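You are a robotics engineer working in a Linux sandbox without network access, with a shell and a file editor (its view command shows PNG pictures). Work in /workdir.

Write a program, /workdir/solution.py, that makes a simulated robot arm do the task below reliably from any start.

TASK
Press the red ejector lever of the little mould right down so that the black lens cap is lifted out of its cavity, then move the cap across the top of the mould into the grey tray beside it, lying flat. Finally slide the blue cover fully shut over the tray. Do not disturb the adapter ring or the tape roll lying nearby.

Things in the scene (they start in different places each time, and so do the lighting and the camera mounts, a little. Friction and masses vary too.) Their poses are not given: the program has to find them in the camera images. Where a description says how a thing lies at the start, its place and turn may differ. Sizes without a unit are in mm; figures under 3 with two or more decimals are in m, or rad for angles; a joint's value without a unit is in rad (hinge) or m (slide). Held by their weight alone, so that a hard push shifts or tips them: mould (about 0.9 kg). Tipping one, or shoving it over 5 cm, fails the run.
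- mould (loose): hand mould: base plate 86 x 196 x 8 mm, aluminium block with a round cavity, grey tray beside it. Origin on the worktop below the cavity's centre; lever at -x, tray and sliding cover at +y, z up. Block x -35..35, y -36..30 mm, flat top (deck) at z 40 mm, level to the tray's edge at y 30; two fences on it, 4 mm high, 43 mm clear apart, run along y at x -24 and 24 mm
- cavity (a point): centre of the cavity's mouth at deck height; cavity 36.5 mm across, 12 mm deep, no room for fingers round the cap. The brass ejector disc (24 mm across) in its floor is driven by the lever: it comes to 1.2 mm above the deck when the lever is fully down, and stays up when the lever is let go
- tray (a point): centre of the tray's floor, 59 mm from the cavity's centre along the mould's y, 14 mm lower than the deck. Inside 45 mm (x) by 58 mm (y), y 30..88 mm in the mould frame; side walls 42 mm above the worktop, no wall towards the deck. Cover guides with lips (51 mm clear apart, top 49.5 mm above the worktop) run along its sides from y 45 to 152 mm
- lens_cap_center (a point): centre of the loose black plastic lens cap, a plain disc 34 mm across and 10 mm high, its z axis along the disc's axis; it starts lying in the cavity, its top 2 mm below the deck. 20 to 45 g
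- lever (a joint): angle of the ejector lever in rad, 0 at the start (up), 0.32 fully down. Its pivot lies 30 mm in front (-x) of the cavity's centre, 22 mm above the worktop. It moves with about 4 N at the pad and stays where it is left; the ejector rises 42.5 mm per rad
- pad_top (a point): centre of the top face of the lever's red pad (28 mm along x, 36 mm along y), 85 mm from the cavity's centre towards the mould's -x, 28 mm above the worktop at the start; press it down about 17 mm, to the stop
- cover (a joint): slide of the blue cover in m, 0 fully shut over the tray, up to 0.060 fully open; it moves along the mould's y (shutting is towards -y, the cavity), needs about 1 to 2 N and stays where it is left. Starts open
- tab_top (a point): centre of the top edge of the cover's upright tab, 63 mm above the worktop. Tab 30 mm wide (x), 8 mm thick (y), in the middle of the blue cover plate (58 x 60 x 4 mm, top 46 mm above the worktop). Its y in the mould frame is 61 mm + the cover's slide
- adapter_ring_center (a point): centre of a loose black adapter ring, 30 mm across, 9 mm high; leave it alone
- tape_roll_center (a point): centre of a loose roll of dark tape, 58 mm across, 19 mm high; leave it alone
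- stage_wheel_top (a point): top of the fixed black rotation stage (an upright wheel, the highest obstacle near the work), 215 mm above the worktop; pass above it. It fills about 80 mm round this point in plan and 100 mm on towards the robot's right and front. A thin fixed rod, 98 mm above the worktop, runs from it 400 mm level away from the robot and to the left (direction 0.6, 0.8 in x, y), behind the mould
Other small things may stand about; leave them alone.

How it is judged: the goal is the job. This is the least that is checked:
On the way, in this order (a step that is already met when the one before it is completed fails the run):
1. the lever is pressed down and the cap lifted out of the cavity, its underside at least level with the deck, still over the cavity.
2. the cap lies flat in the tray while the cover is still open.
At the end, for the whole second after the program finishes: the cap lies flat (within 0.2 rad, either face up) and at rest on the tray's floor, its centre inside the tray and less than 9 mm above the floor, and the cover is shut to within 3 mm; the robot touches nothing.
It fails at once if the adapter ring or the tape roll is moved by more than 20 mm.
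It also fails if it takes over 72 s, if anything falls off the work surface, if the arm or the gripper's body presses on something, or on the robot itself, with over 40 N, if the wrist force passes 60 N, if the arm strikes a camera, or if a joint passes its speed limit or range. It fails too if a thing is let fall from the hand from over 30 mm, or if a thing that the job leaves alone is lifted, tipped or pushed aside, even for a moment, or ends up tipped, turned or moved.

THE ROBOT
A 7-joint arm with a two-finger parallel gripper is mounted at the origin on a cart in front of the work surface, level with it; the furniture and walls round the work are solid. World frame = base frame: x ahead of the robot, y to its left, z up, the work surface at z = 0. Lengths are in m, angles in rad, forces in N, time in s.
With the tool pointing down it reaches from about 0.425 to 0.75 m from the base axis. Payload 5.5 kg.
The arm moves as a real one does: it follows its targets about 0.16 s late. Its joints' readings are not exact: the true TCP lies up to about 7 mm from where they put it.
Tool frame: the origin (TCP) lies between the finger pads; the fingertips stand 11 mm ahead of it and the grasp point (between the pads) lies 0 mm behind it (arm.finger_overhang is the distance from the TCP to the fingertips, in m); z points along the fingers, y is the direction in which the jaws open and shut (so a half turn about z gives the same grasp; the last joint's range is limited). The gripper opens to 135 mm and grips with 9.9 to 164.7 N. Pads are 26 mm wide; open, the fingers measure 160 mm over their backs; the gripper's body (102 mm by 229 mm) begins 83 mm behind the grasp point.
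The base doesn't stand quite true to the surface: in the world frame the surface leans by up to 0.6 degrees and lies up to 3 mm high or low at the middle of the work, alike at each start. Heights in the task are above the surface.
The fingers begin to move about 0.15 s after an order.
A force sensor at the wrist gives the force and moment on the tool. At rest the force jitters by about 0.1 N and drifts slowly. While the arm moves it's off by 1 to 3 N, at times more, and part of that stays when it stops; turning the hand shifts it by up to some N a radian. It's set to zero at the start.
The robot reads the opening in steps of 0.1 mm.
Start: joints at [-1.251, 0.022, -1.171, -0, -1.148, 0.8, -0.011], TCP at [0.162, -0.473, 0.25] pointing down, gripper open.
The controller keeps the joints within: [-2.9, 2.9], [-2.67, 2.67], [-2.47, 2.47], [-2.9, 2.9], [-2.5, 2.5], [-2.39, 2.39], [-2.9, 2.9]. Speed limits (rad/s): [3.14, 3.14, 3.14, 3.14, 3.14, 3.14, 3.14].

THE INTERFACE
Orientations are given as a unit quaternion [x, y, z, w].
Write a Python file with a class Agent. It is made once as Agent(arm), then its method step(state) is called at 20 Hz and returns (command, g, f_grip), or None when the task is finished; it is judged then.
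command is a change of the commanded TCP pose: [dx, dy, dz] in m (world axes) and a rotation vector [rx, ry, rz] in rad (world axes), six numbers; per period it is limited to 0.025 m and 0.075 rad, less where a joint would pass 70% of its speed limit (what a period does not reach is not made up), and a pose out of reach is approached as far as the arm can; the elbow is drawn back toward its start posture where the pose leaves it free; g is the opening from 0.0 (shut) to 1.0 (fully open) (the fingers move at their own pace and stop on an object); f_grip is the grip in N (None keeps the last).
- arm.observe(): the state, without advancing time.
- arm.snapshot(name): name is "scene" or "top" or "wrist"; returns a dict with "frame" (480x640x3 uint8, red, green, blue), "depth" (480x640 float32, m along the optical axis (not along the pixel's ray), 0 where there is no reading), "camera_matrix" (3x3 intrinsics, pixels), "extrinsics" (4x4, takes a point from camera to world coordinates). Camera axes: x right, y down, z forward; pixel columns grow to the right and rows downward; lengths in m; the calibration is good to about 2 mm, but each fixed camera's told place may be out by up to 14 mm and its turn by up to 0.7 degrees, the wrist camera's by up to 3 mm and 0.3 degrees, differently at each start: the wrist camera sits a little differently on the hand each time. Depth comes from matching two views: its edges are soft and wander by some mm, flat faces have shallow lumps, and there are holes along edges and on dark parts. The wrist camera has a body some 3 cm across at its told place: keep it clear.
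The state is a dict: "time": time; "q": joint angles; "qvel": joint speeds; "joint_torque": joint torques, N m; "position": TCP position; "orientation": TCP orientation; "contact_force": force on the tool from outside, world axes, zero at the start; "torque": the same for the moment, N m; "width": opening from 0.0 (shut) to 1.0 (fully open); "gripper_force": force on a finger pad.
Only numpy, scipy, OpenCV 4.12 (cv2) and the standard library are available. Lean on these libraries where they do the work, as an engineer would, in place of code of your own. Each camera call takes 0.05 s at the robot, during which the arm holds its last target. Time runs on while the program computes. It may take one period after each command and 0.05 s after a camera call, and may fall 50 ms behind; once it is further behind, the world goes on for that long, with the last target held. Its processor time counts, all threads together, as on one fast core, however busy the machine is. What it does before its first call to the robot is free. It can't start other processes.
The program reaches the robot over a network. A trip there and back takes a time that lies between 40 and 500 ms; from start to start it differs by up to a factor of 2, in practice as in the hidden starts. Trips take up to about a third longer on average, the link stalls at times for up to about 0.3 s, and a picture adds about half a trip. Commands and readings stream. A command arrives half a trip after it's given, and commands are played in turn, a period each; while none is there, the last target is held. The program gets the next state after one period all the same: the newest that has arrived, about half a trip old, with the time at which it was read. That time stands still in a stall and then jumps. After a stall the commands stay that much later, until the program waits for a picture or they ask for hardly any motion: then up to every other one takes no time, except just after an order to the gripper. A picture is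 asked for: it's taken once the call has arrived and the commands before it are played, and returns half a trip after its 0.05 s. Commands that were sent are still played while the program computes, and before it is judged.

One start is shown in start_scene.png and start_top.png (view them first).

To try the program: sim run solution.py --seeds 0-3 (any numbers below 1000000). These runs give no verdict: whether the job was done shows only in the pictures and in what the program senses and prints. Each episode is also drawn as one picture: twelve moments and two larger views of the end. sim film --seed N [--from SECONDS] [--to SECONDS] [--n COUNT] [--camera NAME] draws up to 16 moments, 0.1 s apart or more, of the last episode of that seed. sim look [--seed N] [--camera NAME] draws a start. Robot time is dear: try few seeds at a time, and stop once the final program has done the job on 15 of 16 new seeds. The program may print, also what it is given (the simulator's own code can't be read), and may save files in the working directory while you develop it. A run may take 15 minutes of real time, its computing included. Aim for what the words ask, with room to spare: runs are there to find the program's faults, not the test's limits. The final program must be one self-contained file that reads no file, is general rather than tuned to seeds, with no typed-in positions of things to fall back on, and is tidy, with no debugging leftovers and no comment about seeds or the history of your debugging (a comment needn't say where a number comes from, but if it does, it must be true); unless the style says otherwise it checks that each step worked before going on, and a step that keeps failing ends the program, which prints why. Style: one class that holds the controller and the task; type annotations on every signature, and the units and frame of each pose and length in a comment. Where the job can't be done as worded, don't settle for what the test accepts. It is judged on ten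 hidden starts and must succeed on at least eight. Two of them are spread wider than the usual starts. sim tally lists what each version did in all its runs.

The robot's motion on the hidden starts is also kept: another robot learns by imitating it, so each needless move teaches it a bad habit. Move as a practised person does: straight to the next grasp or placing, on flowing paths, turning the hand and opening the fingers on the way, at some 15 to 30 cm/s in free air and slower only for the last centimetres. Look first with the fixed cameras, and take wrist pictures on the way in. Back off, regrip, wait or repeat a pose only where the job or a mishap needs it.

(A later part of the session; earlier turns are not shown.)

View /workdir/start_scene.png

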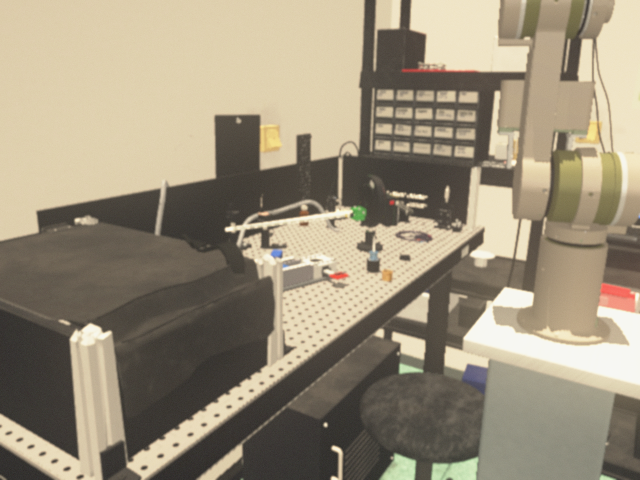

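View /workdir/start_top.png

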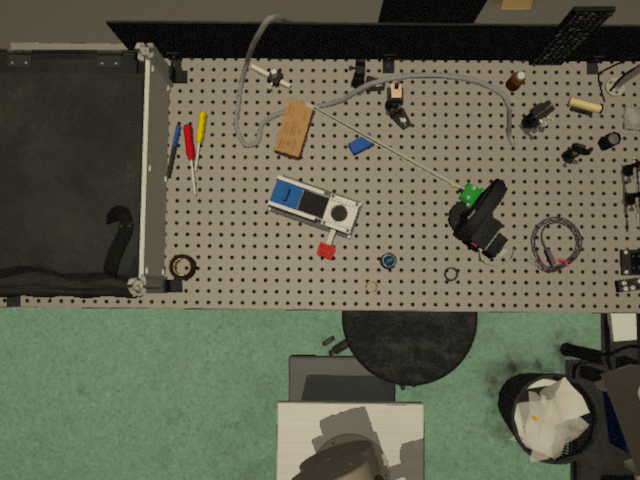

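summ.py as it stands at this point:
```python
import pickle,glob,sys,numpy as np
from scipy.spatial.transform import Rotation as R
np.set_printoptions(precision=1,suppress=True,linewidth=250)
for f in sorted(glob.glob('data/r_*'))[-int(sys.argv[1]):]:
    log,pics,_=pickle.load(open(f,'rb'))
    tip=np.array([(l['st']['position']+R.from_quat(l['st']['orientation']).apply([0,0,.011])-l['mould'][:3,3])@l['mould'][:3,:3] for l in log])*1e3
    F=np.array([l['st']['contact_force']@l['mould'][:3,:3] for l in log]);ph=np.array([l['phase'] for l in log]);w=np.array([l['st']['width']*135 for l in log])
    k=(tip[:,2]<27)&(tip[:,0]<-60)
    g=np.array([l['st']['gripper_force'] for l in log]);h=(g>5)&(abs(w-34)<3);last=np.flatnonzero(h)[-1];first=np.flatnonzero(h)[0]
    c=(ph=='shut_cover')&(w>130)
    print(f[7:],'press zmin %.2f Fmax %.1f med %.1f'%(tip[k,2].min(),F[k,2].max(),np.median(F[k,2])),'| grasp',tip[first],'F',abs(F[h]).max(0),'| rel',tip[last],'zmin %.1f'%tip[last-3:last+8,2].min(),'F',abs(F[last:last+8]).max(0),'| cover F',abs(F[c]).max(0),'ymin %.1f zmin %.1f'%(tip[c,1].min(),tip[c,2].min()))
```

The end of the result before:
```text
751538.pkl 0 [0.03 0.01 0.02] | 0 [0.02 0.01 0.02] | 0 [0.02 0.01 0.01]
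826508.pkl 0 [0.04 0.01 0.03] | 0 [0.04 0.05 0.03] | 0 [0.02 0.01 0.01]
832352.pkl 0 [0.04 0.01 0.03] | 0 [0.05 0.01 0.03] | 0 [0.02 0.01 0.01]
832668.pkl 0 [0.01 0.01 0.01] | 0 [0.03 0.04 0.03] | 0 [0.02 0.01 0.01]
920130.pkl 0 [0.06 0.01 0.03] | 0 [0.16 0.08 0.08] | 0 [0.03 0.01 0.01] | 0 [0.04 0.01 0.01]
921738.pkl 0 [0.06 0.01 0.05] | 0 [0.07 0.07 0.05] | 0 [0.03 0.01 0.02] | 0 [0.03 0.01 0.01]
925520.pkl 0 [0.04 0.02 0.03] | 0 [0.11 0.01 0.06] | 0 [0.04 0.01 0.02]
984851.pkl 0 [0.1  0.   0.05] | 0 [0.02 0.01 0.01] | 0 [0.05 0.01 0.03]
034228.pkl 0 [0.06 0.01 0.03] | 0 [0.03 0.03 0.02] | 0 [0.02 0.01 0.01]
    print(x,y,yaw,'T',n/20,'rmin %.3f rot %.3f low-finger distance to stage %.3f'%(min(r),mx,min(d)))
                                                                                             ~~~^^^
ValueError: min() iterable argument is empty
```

```bash
cd /workdir; cat solution.py; awk 'length>100{print FILENAME": "FNR": "length}' solution.py
```

```bash
cd /workdir; cat > faulttail.py <<'E'
_mv=Agent.move
def _bad(s,*c,**k):
    c=[np.array(x,float) for x in c];done=s.__dict__.setdefault('faults',set())
    if s.phase=='eject_cap' and len(c)==1 and 'lever' not in done: done.add('lever');c[0][2]+=.002;print('FAULT lever short')
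    if s.phase=='grasp_cap' and 'grasp' not in done: done.add('grasp');c[-1][2]+=.009;print('FAULT grasp high')
    if s.phase=='shut_cover' and len(c)==1 and 'cover' not in done: done.add('cover');c[0][1]+=.006;print('FAULT cover short')
    yield from _mv(s,*c,**k)
Agent.move=_bad
E
cat solution.py devtail.py faulttail.py > dev.py; sim run dev.py --seeds 113; python3 summ.py 1
```

```text
"""Eject a lens cap from a hand mould, put it in the tray and shut the cover.

Frames (lengths in m, angles in rad, forces in N, times in s, unless marked otherwise):
  world  the robot's base frame, as its joint readings give it.
  mould  origin on the worktop below the cavity, lever at -x, tray at +y, z up.
  tool   origin at the TCP, z along the fingers, y along the jaws' travel.
A "pose" is a 4x4 matrix that takes points from the named frame to the world.
"""
from itertools import chain
from typing import Any, Callable, Iterator, Optional, Sequence

import cv2
import numpy as np
from scipy.interpolate import BPoly
from scipy.ndimage import gaussian_filter1d
from scipy.optimize import least_squares
from scipy.spatial.transform import Rotation

Picture = dict[str, np.ndarray]  # a camera snapshot
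Steps = Iterator[np.ndarray]     # one command per period: move (m) and turn (rad), world axes

MM = 1e-3
PERIOD = 0.05  # s
TRIES = 3      # attempts at a step before giving up
TINT = 0.22    # least tint of the red pad and the blue cover (see Agent.tint)

# The mould: m in the mould frame, angles in rad.
DECK_Z = 40 * MM
DECK_EDGE_Y = 30 * MM   # where the deck ends and the tray begins
PAD_TOP = np.array([-85, 0, 28]) * MM
PIVOT = np.array([-30, 0, 22]) * MM
LEVER_STOP = 0.32
COVER_OPEN_CENTRE = np.array([0, 121, 46]) * MM
COVER_EDGE_Y = 31 * MM  # leading edge of the shut cover
TAB_BACK_Y = 65 * MM    # face of the shut cover's tab that is pushed
TRAY_FLOOR_Z = 26 * MM
CAP_DIAMETER = 34 * MM
CAP_HEIGHT = 10 * MM
# Edges between bare aluminium and something darker: start, end (m, mould frame) and the
# direction of the dark side in plan.
EDGES = [(np.array(start) * MM, np.array(end) * MM, np.array(dark)) for start, end, dark in (
    ((-33.5, 50, 49.5), (-33.5, 146, 49.5), (-1, 0, 0)),  # near lip, outer side
    ((-25.5, 50, 49.5), (-25.5, 146, 49.5), (1, 0, 0)),   # near lip, inner side
    ((25.5, 50, 49.5), (25.5, 146, 49.5), (-1, 0, 0)),    # far lip, inner side
    ((-32, 45, 49.5), (-27, 45, 49.5), (0, -1, 0)),       # near lip, front end
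    ((-19, 30, 40), (17, 30, 40), (0, 1, 0)))]            # deck, towards the tray

# The robot: m, in the tool frame where not marked otherwise.
JAW_SPAN = 135 * MM
FINGER_HALF_WIDTH = 13 * MM
FINGER_THICKNESS = 12.5 * MM
PAD_LEDGE_Z = -44 * MM    # upper end of the finger pads
GRASP_GAP = 60 * MM       # opening on the way to the cap
GRIP_FORCE = 10.0         # N
FORCE_LIMIT = 45.0        # N at the wrist; no step of the task comes near it
MIN_REACH = 0.425         # from the base axis, with the tool pointing down
START_SAG = 0.5 * MM      # the arm starts this far below its commanded pose (world z)

# Places of the point midway between the fingertips: m in the mould frame.
VIEW_MOULD = np.array([-80, -15, 228]) * MM  # still above the rotation stage
VIEW_CAVITY = np.array([0, 3, 80]) * MM
PRESS_X = -90 * MM
GRASP_Z = 45.5 * MM       # above the fences, round the cap's upper half
OVER_DECK_Z = 42.5 * MM
OVER_COVER_Z = 48 * MM
OVER_TAB_Z = 78 * MM
PUSH_Z = 55 * MM

# Speeds of the fingertips, m/s, and their acceleration, m/s^2.
FAST, NEAR, PUSH, TOUCH = 0.28, 0.16, 0.09, 0.02
ACCELERATION = 0.6


class Agent:
    """Finds the mould, then presses the lever, moves the cap and shuts the cover.

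    The task is a generator that yields one command per period. A step that keeps failing
    raises RuntimeError, which ends the program.
    """

    def __init__(self, arm: Any) -> None:
        cv2.setNumThreads(1)
        self.arm = arm
        self.state: dict[str, Any] = {}
        self.steps = self.task()
        self.position = np.zeros(3)          # commanded TCP position, m, world
        self.rotation = Rotation.identity()  # commanded tool orientation, world
        self.opening = JAW_SPAN              # commanded gap between the pads, m
        self.camera_shift = np.zeros(3)      # true minus told wrist camera place, m, camera axes
        self.mould = np.eye(4)               # pose of the mould
        self.picture: Picture = {}           # newest wrist picture
        self.points = np.zeros((0, 3))       # its depth points, m, mould frame

    def step(self, state: dict[str, Any]) -> Optional[tuple[np.ndarray, float, float]]:
        self.state = state
        try:
            if np.linalg.norm(state["contact_force"]) > FORCE_LIMIT:
                raise RuntimeError("the hand has run into something")
            command = next(self.steps, None)
        except RuntimeError as error:
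            print(f"Giving up: {error}")
            return None
        if command is None:
            return None
        return command, self.opening / JAW_SPAN, GRIP_FORCE

    # ------------------------------------------------------------------ the task

    def task(self) -> Steps:
        self.position = self.state["position"] + np.array([0, 0, START_SAG])
        self.rotation = Rotation.from_quat(self.state["orientation"])
        self.find_mould()
        self.calibrate_wrist_camera()
        yield from self.approach()
        yield from self.eject_cap()
        yield from self.grasp_cap()
        yield from self.place_cap()
        yield from self.shut_cover()
        print("Done: the cap lies in the tray and the cover is shut.")

    def approach(self) -> Steps:
        """Swing round the base, over the rotation stage, and look at the mould from above."""
        start, end = self.tip(), VIEW_MOULD
        base = self.transform(np.linalg.inv(self.mould), np.zeros(3))
        outward = ((start + end) / 2 - base) * [1, 1, 0]
        bow = outward * max(0.0, MIN_REACH / np.linalg.norm(outward) - 1) * 4 / 3
        via = [start + (end - start) * share + bow for share in (1 / 3, 2 / 3)]
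        yield from self.move(*via, end, speed=FAST)
        self.look(first=True)

    def eject_cap(self) -> Steps:
        """Press the lever to its stop with shut fingers, then check it from above the cavity."""
        # Past the stop a push of some 10 N tips the mould, so the stroke ends by its length.
        bottom = self.press_height(LEVER_STOP) - 0.9 * MM
        angle = 0.0
        for attempt in range(TRIES):
            self.opening = 0.0
            above = np.array([PRESS_X, 0, self.press_height(angle) + 4.5 * MM])
            yield from self.move(above + [0, 0, 60 * MM], above, speed=FAST, arrive=TOUCH)
            if attempt == 0:
                yield from self.feel_pad(bottom + 3.5 * MM)
            yield from self.move([PRESS_X, 0, bottom], speed=TOUCH, depart=TOUCH)
            yield from self.hold(0.25)
            yield from self.move([PRESS_X, 0, VIEW_CAVITY[2]], VIEW_CAVITY - [50 * MM, 0, 0],
                                 VIEW_CAVITY, speed=FAST, open_to=(40 * MM, GRASP_GAP))
            self.look()
            angle, cap = self.lever_angle(), self.cap_on_ejector()
            if angle > LEVER_STOP - 0.015 and cap is not None:
                return
            bottom -= np.clip(self.press_height(angle) - self.press_height(LEVER_STOP), MM / 2, 2 * MM)
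        raise RuntimeError(f"the cap is not lifted out (lever at {angle:.3f} rad)")

    def feel_pad(self, height: float) -> Steps:
        """Press down to height (m, mould frame); correct all heights by where the pad was met."""
        trace = []  # fingertip height (m, mould frame) and upward force (N)
        for command in chain(self.move([PRESS_X, 0, height], speed=TOUCH, depart=TOUCH, arrive=TOUCH),
                             self.wait(lambda: trace[-1][0] < PAD_TOP[2] - 6 * MM)):
            trace.append((self.measured_tip()[2], self.state["contact_force"][2]))
            yield command
        z, force = np.array(trace).T
        pressing = z < PAD_TOP[2] - 3.5 * MM
        load = np.median(force[pressing]) if pressing.any() else 0.0
        free = np.flatnonzero((force < load / 2) & ~pressing)
        if load < 2.0 or len(free) == 0 or not pressing[-1]:
            return  # no clear touch: the camera's heights stand
        before, after = z[free[-1]:][:2] - PAD_TOP[2]
        slack = max(0.0, (before - after) / 2 - 0.6 * MM)  # readings missed in a stall
        rise = np.clip(0.0, (before + after) / 2 - slack, (before + after) / 2 + slack)
        shift = self.mould[:3, 2] * np.clip(rise, -3.5 * MM, 3.5 * MM)  # m, world
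        self.mould[:3, 3] += shift
        self.camera_shift += self.picture["extrinsics"][:3, :3].T @ shift

    def grasp_cap(self) -> Steps:
        """Grip the lifted cap along the mould's y, where the fences leave room."""
        for _ in range(TRIES):
            cap = self.cap_on_ejector()
            if cap is None:
                raise RuntimeError("the cap is no longer on the ejector")
            grasp = np.array([cap[0], cap[1], GRASP_Z])
            yield from self.move(grasp + [0, 0, 20 * MM], grasp, speed=NEAR, land=True)
            yield from self.hold(0.05)
            self.opening = 0.0
            yield from self.wait(lambda: self.holds_cap() or self.gap() < CAP_DIAMETER / 2)
            if self.holds_cap():
                return
            self.opening = GRASP_GAP
            yield from self.wait(lambda: self.gap() > GRASP_GAP - 5 * MM)
            yield from self.move(VIEW_CAVITY, speed=NEAR)
            self.look()
        raise RuntimeError("the fingers keep missing the cap")

    def place_cap(self) -> Steps:
        """Carry the cap low over the deck, let it into the tray and check how it lies.

        Cap and fingers together are wider than the tray, so the cap is let go with the fingertips
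        just above the deck, or just above the cover where that reaches under the far finger.
        """
        release_gap = CAP_DIAMETER + 5 * MM
        room = COVER_EDGE_Y + self.cover_slide() - release_gap / 2 - FINGER_THICKNESS
        low = room > 53.5 * MM
        release = np.array([0, min(room - MM, 55 * MM), OVER_DECK_Z] if low
                           else [0, 55 * MM, OVER_COVER_Z])
        arch = np.array([0, 0, 14 * MM])
        yield from self.move(self.tip() + arch, release + arch, release, speed=NEAR, land=True)
        yield from self.hold(0.1)
        if not self.holds_cap():
            raise RuntimeError("the cap slipped from the fingers")
        for gap in np.linspace(CAP_DIAMETER - 1.5 * MM, release_gap, 7):  # gently, or it is flicked
            self.opening = float(gap)
            yield from self.hold(PERIOD)
        yield from self.hold(0.05)
        yield from self.move([0, release[1], OVER_TAB_Z], speed=NEAR, open_to=(63 * MM, JAW_SPAN))
        for _ in range(TRIES):
            self.look()
            cap = self.find_cap(DECK_EDGE_Y + 3 * MM, 82 * MM, TRAY_FLOOR_Z + 6 * MM)
            if cap is not None and abs(cap[2] - TRAY_FLOOR_Z - CAP_HEIGHT) < 2.5 * MM:
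                return
        raise RuntimeError("the cap does not lie flat in the tray")

    def shut_cover(self) -> Steps:
        """Hook the far finger behind the tab and draw the cover shut.

        Wide open jaws keep the gripper's body over the mould, clear of what stands beyond it.
        """
        shut_y = TAB_BACK_Y - JAW_SPAN / 2
        slide = self.cover_slide()
        yield from self.wait(lambda: self.gap() > JAW_SPAN - 25 * MM)
        for attempt in range(TRIES):
            tab_y, end_y = shut_y + slide, shut_y - (0.6 + attempt) * MM
            yield from self.move([0, tab_y + 8 * MM, OVER_TAB_Z], [0, tab_y + 9 * MM, PUSH_Z],
                                 [0, tab_y + 3 * MM, PUSH_Z], speed=NEAR, arrive=2 * TOUCH)
            yield from self.move([0, end_y, PUSH_Z], speed=PUSH, depart=2 * TOUCH, land=True)
            yield from self.hold(0.15)
            yield from self.move([0, end_y + 4 * MM, PUSH_Z], [0, end_y + 4 * MM, OVER_TAB_Z + 5 * MM],
                                 speed=NEAR)
            self.look()
            slide = self.cover_slide()
            if slide < 1.2 * MM:
                return
        raise RuntimeError(f"the cover stays {slide / MM:.1f} mm open")

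    @staticmethod
    def press_height(angle: float) -> float:
        """Fingertip height (m, mould frame) that holds the lever at angle (rad).

        As the pad tilts, it is the fingertips' edge nearest the pivot that bears on it.
        """
        reach = PIVOT[0] - PRESS_X - FINGER_HALF_WIDTH
        return PIVOT[2] + (PAD_TOP[2] - PIVOT[2]) / np.cos(angle) - reach * np.tan(angle)

    # ------------------------------------------------------------------ the controller

    def tip(self) -> np.ndarray:
        """Commanded point midway between the fingertips, m, mould frame."""
        world = self.position + self.rotation.apply([0, 0, self.arm.finger_overhang])
        return self.transform(np.linalg.inv(self.mould), world)

    def measured_tip(self) -> np.ndarray:
        """The same point as the newest state gives it, m, mould frame."""
        overhang = Rotation.from_quat(self.state["orientation"]).apply([0, 0, self.arm.finger_overhang])
        return self.transform(np.linalg.inv(self.mould), self.state["position"] + overhang)

    def gap(self) -> float:
        """Measured gap between the pads, m."""
        return self.state["width"] * JAW_SPAN

    def move(self, *controls: Sequence[float], speed: float, depart: float = 0.0,
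             arrive: float = 0.0, land: bool = False,
             open_to: Optional[tuple[float, float]] = None) -> Steps:
        """Lead the fingertips along a Bezier curve while squaring the hand to the mould.

        controls: the curve's further control points, m, mould frame; the last is its end.
        speed, depart, arrive: top, first and last speed, m/s. land: come in gently.
        open_to: (height, m, mould frame; gap, m): open the jaws on rising past that height.
        """
        curve = BPoly(np.array([self.tip(), *controls])[:, None], [0, 1])(np.linspace(0, 1, 400))
        along = np.r_[0, np.cumsum(np.linalg.norm(np.diff(curve, axis=0), axis=1))]
        left = along[-1] - along
        pace = np.minimum(np.sqrt(depart ** 2 + 2 * ACCELERATION * along),
                          np.sqrt(arrive ** 2 + 2 * ACCELERATION * left)).clip(1e-4, speed)
        if land:
            pace = np.minimum(pace, 0.015 + 5.0 * left)
        times = np.r_[0, np.cumsum(2 * np.diff(along) / (pace[1:] + pace[:-1]))]

        first = self.rotation
        square = Rotation.from_matrix(self.mould[:3, :3]) * Rotation.from_euler("y", np.pi)
        turn = (square * first.inv()).as_rotvec()
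        duration = max(times[-1], 1.5 * np.linalg.norm(turn))  # turn at 1 rad/s at most
        for share in np.linspace(0, 1, max(1, round(duration / PERIOD)) + 1)[1:]:
            tip = np.array([np.interp(share * times[-1], times, axis) for axis in curve.T])
            if open_to is not None and tip[2] > open_to[0]:
                self.opening = open_to[1]
            rotation = Rotation.from_rotvec(turn * share ** 2 * (3 - 2 * share)) * first
            position = (self.transform(self.mould, tip)
                        - rotation.apply([0, 0, self.arm.finger_overhang]))
            command = np.r_[position - self.position, (rotation * self.rotation.inv()).as_rotvec()]
            self.position, self.rotation = position, rotation
            yield command

    def hold(self, duration: float) -> Steps:
        """Keep the commanded pose for duration (s)."""
        for _ in range(round(duration / PERIOD)):
            yield np.zeros(6)

    def wait(self, condition: Callable[[], bool]) -> Steps:
        """Keep the commanded pose until the readings meet condition, for 2.5 s at most."""
        deadline = self.state["time"] + 2.5
        while not condition() and self.state["time"] < deadline:
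            yield np.zeros(6)

    def holds_cap(self) -> bool:
        return (abs(self.gap() - CAP_DIAMETER) < 2.5 * MM
                and self.state["gripper_force"] > GRIP_FORCE / 2)

    # ------------------------------------------------------------------ seeing

    def find_mould(self) -> None:
        """Rough pose of the mould from the top camera: the red pad and blue cover that match it."""
        span = (COVER_OPEN_CENTRE - PAD_TOP)[:2]
        for _ in range(TRIES):
            picture = self.arm.snapshot("top")
            brightness = picture["frame"].min(axis=2)
            found = []
            for pad in self.blobs(picture, "red", PAD_TOP[2], 28 * 36 * MM ** 2):
                for cover in self.blobs(picture, "blue", COVER_OPEN_CENTRE[2], 51 * 60 * MM ** 2):
                    seen = (cover - pad)[:2]
                    pose = self.planar(0, 0, np.arctan2(seen[1], seen[0]) - np.arctan2(span[1], span[0]))
                    pose[:2, 3] = (pad - self.transform(pose, PAD_TOP))[:2]
                    probes = np.array([[0, 0, 40], [0, 55, 40], [0, -27, 40], [0, 24, 40]]) * MM
                    cap, tray, *deck = self.sample(brightness, picture, self.transform(pose, probes))
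                    misfit = abs(np.linalg.norm(seen) - np.linalg.norm(span))
                    if misfit < 15 * MM and min(deck) > max(cap, tray):
                        found.append((misfit, pose))
            if found:
                self.mould = min(found, key=lambda match: match[0])[1]
                return
        raise RuntimeError("the top camera does not show the mould")

    def calibrate_wrist_camera(self) -> None:
        """Find how far the camera is off its told place, from the open fingers of the arm at rest."""
        tool = np.eye(4)
        tool[:3, :3], tool[:3, 3] = self.rotation.as_matrix(), self.state["position"]
        for _ in range(TRIES):
            picture = self.arm.snapshot("wrist")
            x, y, z = self.transform(np.linalg.inv(tool), self.cloud(picture, 1)).T  # m, tool frame
            beside_pad = (z > -32 * MM) & (z < 0)
            pads = [y[beside_pad & (abs(x) < 7 * MM) & (abs(y - side * JAW_SPAN / 2) < 6 * MM)]
                    for side in (-1, 1)]
            if min(map(len, pads)) < 50:
                continue
            low, high = map(np.median, pads)
            behind_pad = np.maximum(low - y, y - high)
            flank = x[beside_pad & (abs(behind_pad - 7 * MM) < 3 * MM)
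                      & (abs(x - FINGER_HALF_WIDTH) < 6 * MM)]
            ledge = z[(abs(behind_pad - 1.7 * MM) < 0.6 * MM) & (abs(x) < 8 * MM)
                      & (abs(z - PAD_LEDGE_Z) < 8 * MM)]
            if min(len(flank), len(ledge)) < 20:
                continue
            error = [np.median(flank) - FINGER_HALF_WIDTH, (low + high) / 2,
                     np.median(ledge) - PAD_LEDGE_Z]
            self.camera_shift = -picture["extrinsics"][:3, :3].T @ self.rotation.apply(error)
            return
        raise RuntimeError("the wrist camera does not show the fingers")

    def look(self, first: bool = False) -> None:
        """Take a wrist picture and bring the mould's pose up to date."""
        for _ in range(TRIES):
            picture = dict(self.arm.snapshot("wrist"))
            picture["extrinsics"] = camera = np.array(picture["extrinsics"])
            camera[:3, 3] += camera[:3, :3] @ self.camera_shift
            cloud = self.cloud(picture, 2)
            pose = self.level_on_worktop(self.mould, cloud)
            if pose is not None and first:
                pose = self.centre_on_pad(pose, picture)
            # From the tray's side the block's flank looks like the deck: keep the place in plan.
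            edge_shows = first or self.transform(np.linalg.inv(self.mould), camera[:3, 3])[1] < DECK_EDGE_Y
            for search in (7 * MM, 2 * MM):
                if pose is not None and edge_shows:
                    pose = self.fit_edges(pose, picture, search)
            if pose is not None:
                self.mould, self.picture = pose, picture
                self.points = self.transform(np.linalg.inv(pose), cloud)
                return
        raise RuntimeError("the wrist camera does not show the mould where it should be")

    def level_on_worktop(self, pose: np.ndarray, cloud: np.ndarray) -> Optional[np.ndarray]:
        """The mould's pose, set down on the worktop as cloud (m, world) shows it."""
        points = self.transform(np.linalg.inv(pose), cloud[::5])
        points = points[(abs(points[:, 2]) < 20 * MM) & (abs(points[:, :2]) < 0.25).all(axis=1)]
        if len(points) < 300:
            return None
        slope_x, slope_y, height = self.fit_plane(points, (6 * MM, 3 * MM, 2 * MM, 1.5 * MM))
        change = np.eye(4)
        change[:3, :3] = Rotation.from_rotvec([slope_y, -slope_x, 0]).as_matrix()
        change[2, 3] = height
        return pose @ change

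    def centre_on_pad(self, pose: np.ndarray, picture: Picture) -> Optional[np.ndarray]:
        """The mould's pose, shifted in plan so that its raised pad lies where picture shows it."""
        expected = self.transform(pose, PAD_TOP)
        pads = self.blobs(picture, "red", expected[2], 28 * 36 * MM ** 2)
        pad = min(pads, key=lambda place: np.linalg.norm(place - expected), default=None)
        if pad is None or np.linalg.norm(pad - expected) > 60 * MM:
            return None
        shift = pose[:3, :3].T @ (pad - expected)
        return pose @ self.planar(shift[0], shift[1], 0)

    def fit_edges(self, pose: np.ndarray, picture: Picture, search: float) -> Optional[np.ndarray]:
        """The mould's pose, refined in plan on its EDGES, sought within search (m) of their place."""
        counts = [int(np.linalg.norm(end - start) / MM) for start, end, _ in EDGES]
        places = np.vstack([np.linspace(start, end, n) for (start, end, _), n in zip(EDGES, counts)])
        normals = np.repeat([dark for _, _, dark in EDGES], counts, axis=0)
        offsets = np.arange(-search - MM, search + MM, 0.1 * MM)
        lines = self.transform(pose, places[:, None] + normals[:, None] * offsets[:, None])
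        profiles = self.sample(picture["frame"].min(axis=2), picture, lines)
        fall = -gaussian_filter1d(profiles, 4, axis=1, order=1, mode="nearest")
        hidden = self.hidden(picture, lines)
        fall[hidden] = 0
        shifts = offsets[fall.argmax(axis=1)]
        seen = (fall.max(axis=1) > 0.8) & ~hidden[:, len(offsets) // 2]
        places, normals, shifts = places[seen], normals[seen], shifts[seen]
        levers = np.c_[normals[:, :2], np.cross(places, normals)[:, 2]]
        if len(shifts) < 50:
            return None
        fit = least_squares(lambda change: (levers @ change - shifts) / MM, np.zeros(3),
                            jac=lambda _: levers / MM, loss="soft_l1", f_scale=0.2)
        agree = abs(fit.fun) < 1.0
        if (agree & (normals[:, 0] != 0)).sum() < 50 or (agree & (normals[:, 1] != 0)).sum() < 8:
            return None
        return pose @ self.planar(*fit.x)

    def lever_angle(self) -> float:
        """Angle of the lever (rad) from the height of its pad in the newest picture."""
        x, y, z = (self.points - PIVOT).T
        on_pad = (abs(x + 55 * MM) < 8 * MM) & (abs(y) < 12 * MM) & (abs(z) < 18 * MM)
        if not on_pad.any():
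            return 0.0
        x, z = x[on_pad], z[on_pad]
        return float(np.median(np.arcsin((PAD_TOP - PIVOT)[2] / np.hypot(x, z)) - np.arctan2(z, -x)))

    def cap_on_ejector(self) -> Optional[np.ndarray]:
        """Centre of the cap's top face (m, mould frame) if it is lifted clear of the cavity."""
        cap = self.find_cap(-28 * MM, 28 * MM, DECK_Z + 6 * MM)
        return cap if cap is not None and cap[2] > DECK_Z + CAP_HEIGHT else None

    def find_cap(self, y_min: float, y_max: float, z_min: float) -> Optional[np.ndarray]:
        """Centre of the cap's top face if it lies level within the bounds; all m, mould frame."""
        x, y, z = self.points.T
        points = self.points[(abs(x) < 21 * MM) & (y > y_min) & (y < y_max)
                             & (z > z_min) & (z < 60 * MM)]
        if len(points) < 100:
            return None
        top = points[abs(points[:, 2] - np.median(points[:, 2])) < 2 * MM]
        centre = top.mean(axis=0)
        for radius in (20 * MM, 18 * MM):
            centre = top[np.linalg.norm(top - centre, axis=1) < radius].mean(axis=0)
        face = (points - centre)[np.linalg.norm((points - centre)[:, :2], axis=1) < 13 * MM]
        if len(face) < 50:
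            return None
        slope_x, slope_y, height = self.fit_plane(face, (10 * MM, 3 * MM))
        return centre + [0, 0, height] if np.hypot(slope_x, slope_y) < 0.12 else None

    def cover_slide(self) -> float:
        """How far the cover is open (m), from its leading edge in the newest picture."""
        x, y = np.meshgrid(np.arange(-22, -10, 0.5) * MM, np.arange(24, 100, 0.1) * MM, indexing="ij")
        lines = self.transform(self.mould, np.dstack([x, y, np.full_like(x, COVER_OPEN_CENTRE[2])]))
        red, blue = (self.sample(self.picture["frame"][..., channel], self.picture, lines).mean(axis=0)
                     for channel in (0, 2))
        on_cover = np.flatnonzero(blue - red > TINT * (blue + 20))
        if len(on_cover) < 40:
            raise RuntimeError("the wrist camera does not show the cover")
        inside = on_cover[20]
        outside = max(0, inside - 40)
        excess = (blue - red)[outside:inside + 1]
        edge = outside + np.argmax(excess > (excess[0] + excess[-1]) / 2)
        return float(y[0, edge] - COVER_EDGE_Y)

    @staticmethod
    def tint(picture: Picture, colour: str) -> np.ndarray:
        """How red or blue each pixel is: 0 for grey, towards 1 for the pure colour."""
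        red, green, blue = cv2.split(cv2.blur(picture["frame"], (3, 3)).astype(np.float32))
        if colour == "red":
            return (red - green - abs(green - blue)) / (red + 20)
        return (blue - red) / (blue + 20)

    def blobs(self, picture: Picture, colour: str, height: float, area: float) -> list[np.ndarray]:
        """Centres (m, world) of coloured patches of about area (m^2), lying at height (m, world)."""
        mask = (self.tint(picture, colour) > TINT).astype(np.uint8)
        camera, matrix = picture["extrinsics"], picture["camera_matrix"]
        centres = []
        for outline in cv2.findContours(mask, cv2.RETR_EXTERNAL, cv2.CHAIN_APPROX_SIMPLE)[0]:
            if len(outline) < 4:
                continue
            pixels = np.c_[outline[:, 0], np.ones(len(outline))]
            rays = pixels @ np.linalg.inv(matrix).T @ camera[:3, :3].T
            places = camera[:3, 3] + rays * (height - camera[2, 3]) / rays[:, 2:]
            centre, size, _ = cv2.minAreaRect(places[:, :2].astype(np.float32))
            if 0.5 < size[0] * size[1] / area < 1.7 and max(size) < 2 * min(size):
                centres.append(np.array([*centre, height]))
        return centres

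    def hidden(self, picture: Picture, points: np.ndarray) -> np.ndarray:
        """Which points (m, world) lie behind or just beside the gripper, or outside picture."""
        depth = np.where(picture["depth"] > 0, picture["depth"], np.float32(10))
        depth = cv2.erode(depth, np.ones((7, 7), np.uint8))
        distance = self.transform(np.linalg.inv(picture["extrinsics"]), points)[..., 2]
        return self.sample(depth, picture, points) < distance - 25 * MM

    def sample(self, image: np.ndarray, picture: Picture, points: np.ndarray) -> np.ndarray:
        """Values of image where picture's camera sees points (m, world); 0 outside it."""
        projection = picture["camera_matrix"] @ np.linalg.inv(picture["extrinsics"])[:3]
        rays = self.transform(projection, points)
        pixels = (rays[..., :2] / rays[..., 2:]).astype(np.float32).reshape(len(points), -1, 2)
        values = cv2.remap(image.astype(np.float32), pixels, None, cv2.INTER_LINEAR)
        return values.reshape(points.shape[:-1])

    def cloud(self, picture: Picture, stride: int) -> np.ndarray:
        """Depth points (m, world) of every stride-th row and column."""
        depth, matrix = picture["depth"][::stride, ::stride], picture["camera_matrix"]
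        rows, columns = np.nonzero(depth)
        rays = np.c_[(columns * stride - matrix[0, 2]) / matrix[0, 0],
                     (rows * stride - matrix[1, 2]) / matrix[1, 1], np.ones(len(rows))]
        return self.transform(picture["extrinsics"], rays * depth[rows, columns, None])

    # ------------------------------------------------------------------ geometry

    @staticmethod
    def fit_plane(points: np.ndarray, bands: Sequence[float]) -> np.ndarray:
        """Slopes along x and y and height (m) of the plane through points, within narrowing bands (m)."""
        design = np.c_[points[:, :2], np.ones(len(points))]
        plane = np.array([0, 0, np.median(points[:, 2])])
        for band in bands:
            near = abs(design @ plane - points[:, 2]) < band
            plane = np.linalg.lstsq(design[near], points[near, 2], rcond=None)[0]
        return plane

    @staticmethod
    def planar(x: float, y: float, yaw: float) -> np.ndarray:
        """The 4x4 matrix of a shift (m) and turn (rad) in plan."""
        pose = np.eye(4)
        pose[:3, :3], pose[:2, 3] = Rotation.from_euler("z", yaw).as_matrix(), (x, y)
        return pose

    @staticmethod
    def transform(pose: np.ndarray, points: np.ndarray) -> np.ndarray:
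        """Points (m, last axis x, y, z) taken through the 4x4 matrix pose."""
        return cv2.transform(points.reshape(-1, 1, 3), pose[:3]).reshape(points.shape)
solution.py: 150: 103
solution.py: 156: 102
solution.py: 234: 103
solution.py: 260: 104
solution.py: 327: 105
solution.py: 330: 101
solution.py: 340: 102
solution.py: 376: 107
solution.py: 409: 102
solution.py: 411: 101
solution.py: 439: 101
solution.py: 465: 102
solution.py: 467: 103
solution.py: 487: 101
solution.py: 529: 106
```

```text
seed 113: ran (21.41 s, 0.07 s of it while the program computed)
  peaks (forces smoothed over 0.04 s; joint_speed as a share of its limit): {'wrist_N': 11.13, 'joint_speed': 0.23}
  printed:
    top [613.22 -28.91   0.  ]
    shift [-3.12 -0.25 -0.7 ]
    t=3.0 [600.78 -35.7   -4.65] [0.39 0.19 3.84] lever -0.001 slide nan cap None None
    touch rise -1.12
    FAULT lever short
    t=6.8 [600.37 -35.43  -6.29] [0.38 0.19 4.06] lever 0.289 slide 57.9 cap [-1.46  0.51 50.67] None
    t=9.6 [601.08 -35.41  -6.23] [0.39 0.17 4.4 ] lever 0.316 slide 57.8 cap [-1.57  0.62 51.82] None
    FAULT grasp high
    t=12.1 [601.01 -35.41  -6.31] [0.38 0.2  4.42] lever 0.319 slide 57.8 cap [-1.41  0.61 51.81] None
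    t=15.7 [601.01 -35.41  -6.41] [0.35 0.18 4.42] lever 0.314 slide 58.5 cap None [-2.88 58.65 36.46]
    FAULT cover short
    t=18.1 [600.91 -35.41  -6.3 ] [0.37 0.19 4.35] lever 0.318 slide 3.6 cap None [-4.86 49.36 45.85]
    t=19.7 [601.26 -36.34  -6.3 ] [0.38 0.18 4.49] lever 0.318 slide -0.1 cap None [-5.53 46.91 45.88]
    Done: the cap lies in the tray and the cover is shut.
    data/r_1799218199893.pkl
seed 113 drawn, picture: /workdir/pics/film_20_113.png
1 run
1799218199893.pkl press zmin 12.60 Fmax 10.8 med 5.0 | grasp [-1.3  0.7 45.7] F [1.9 2.2 3.6] | rel [-1.3 54.7 43.7] zmin 43.6 F [1.3 0.4 0.3] | cover F [2.1 2.7 3.1] ymin -3.7 zmin 52.2
```

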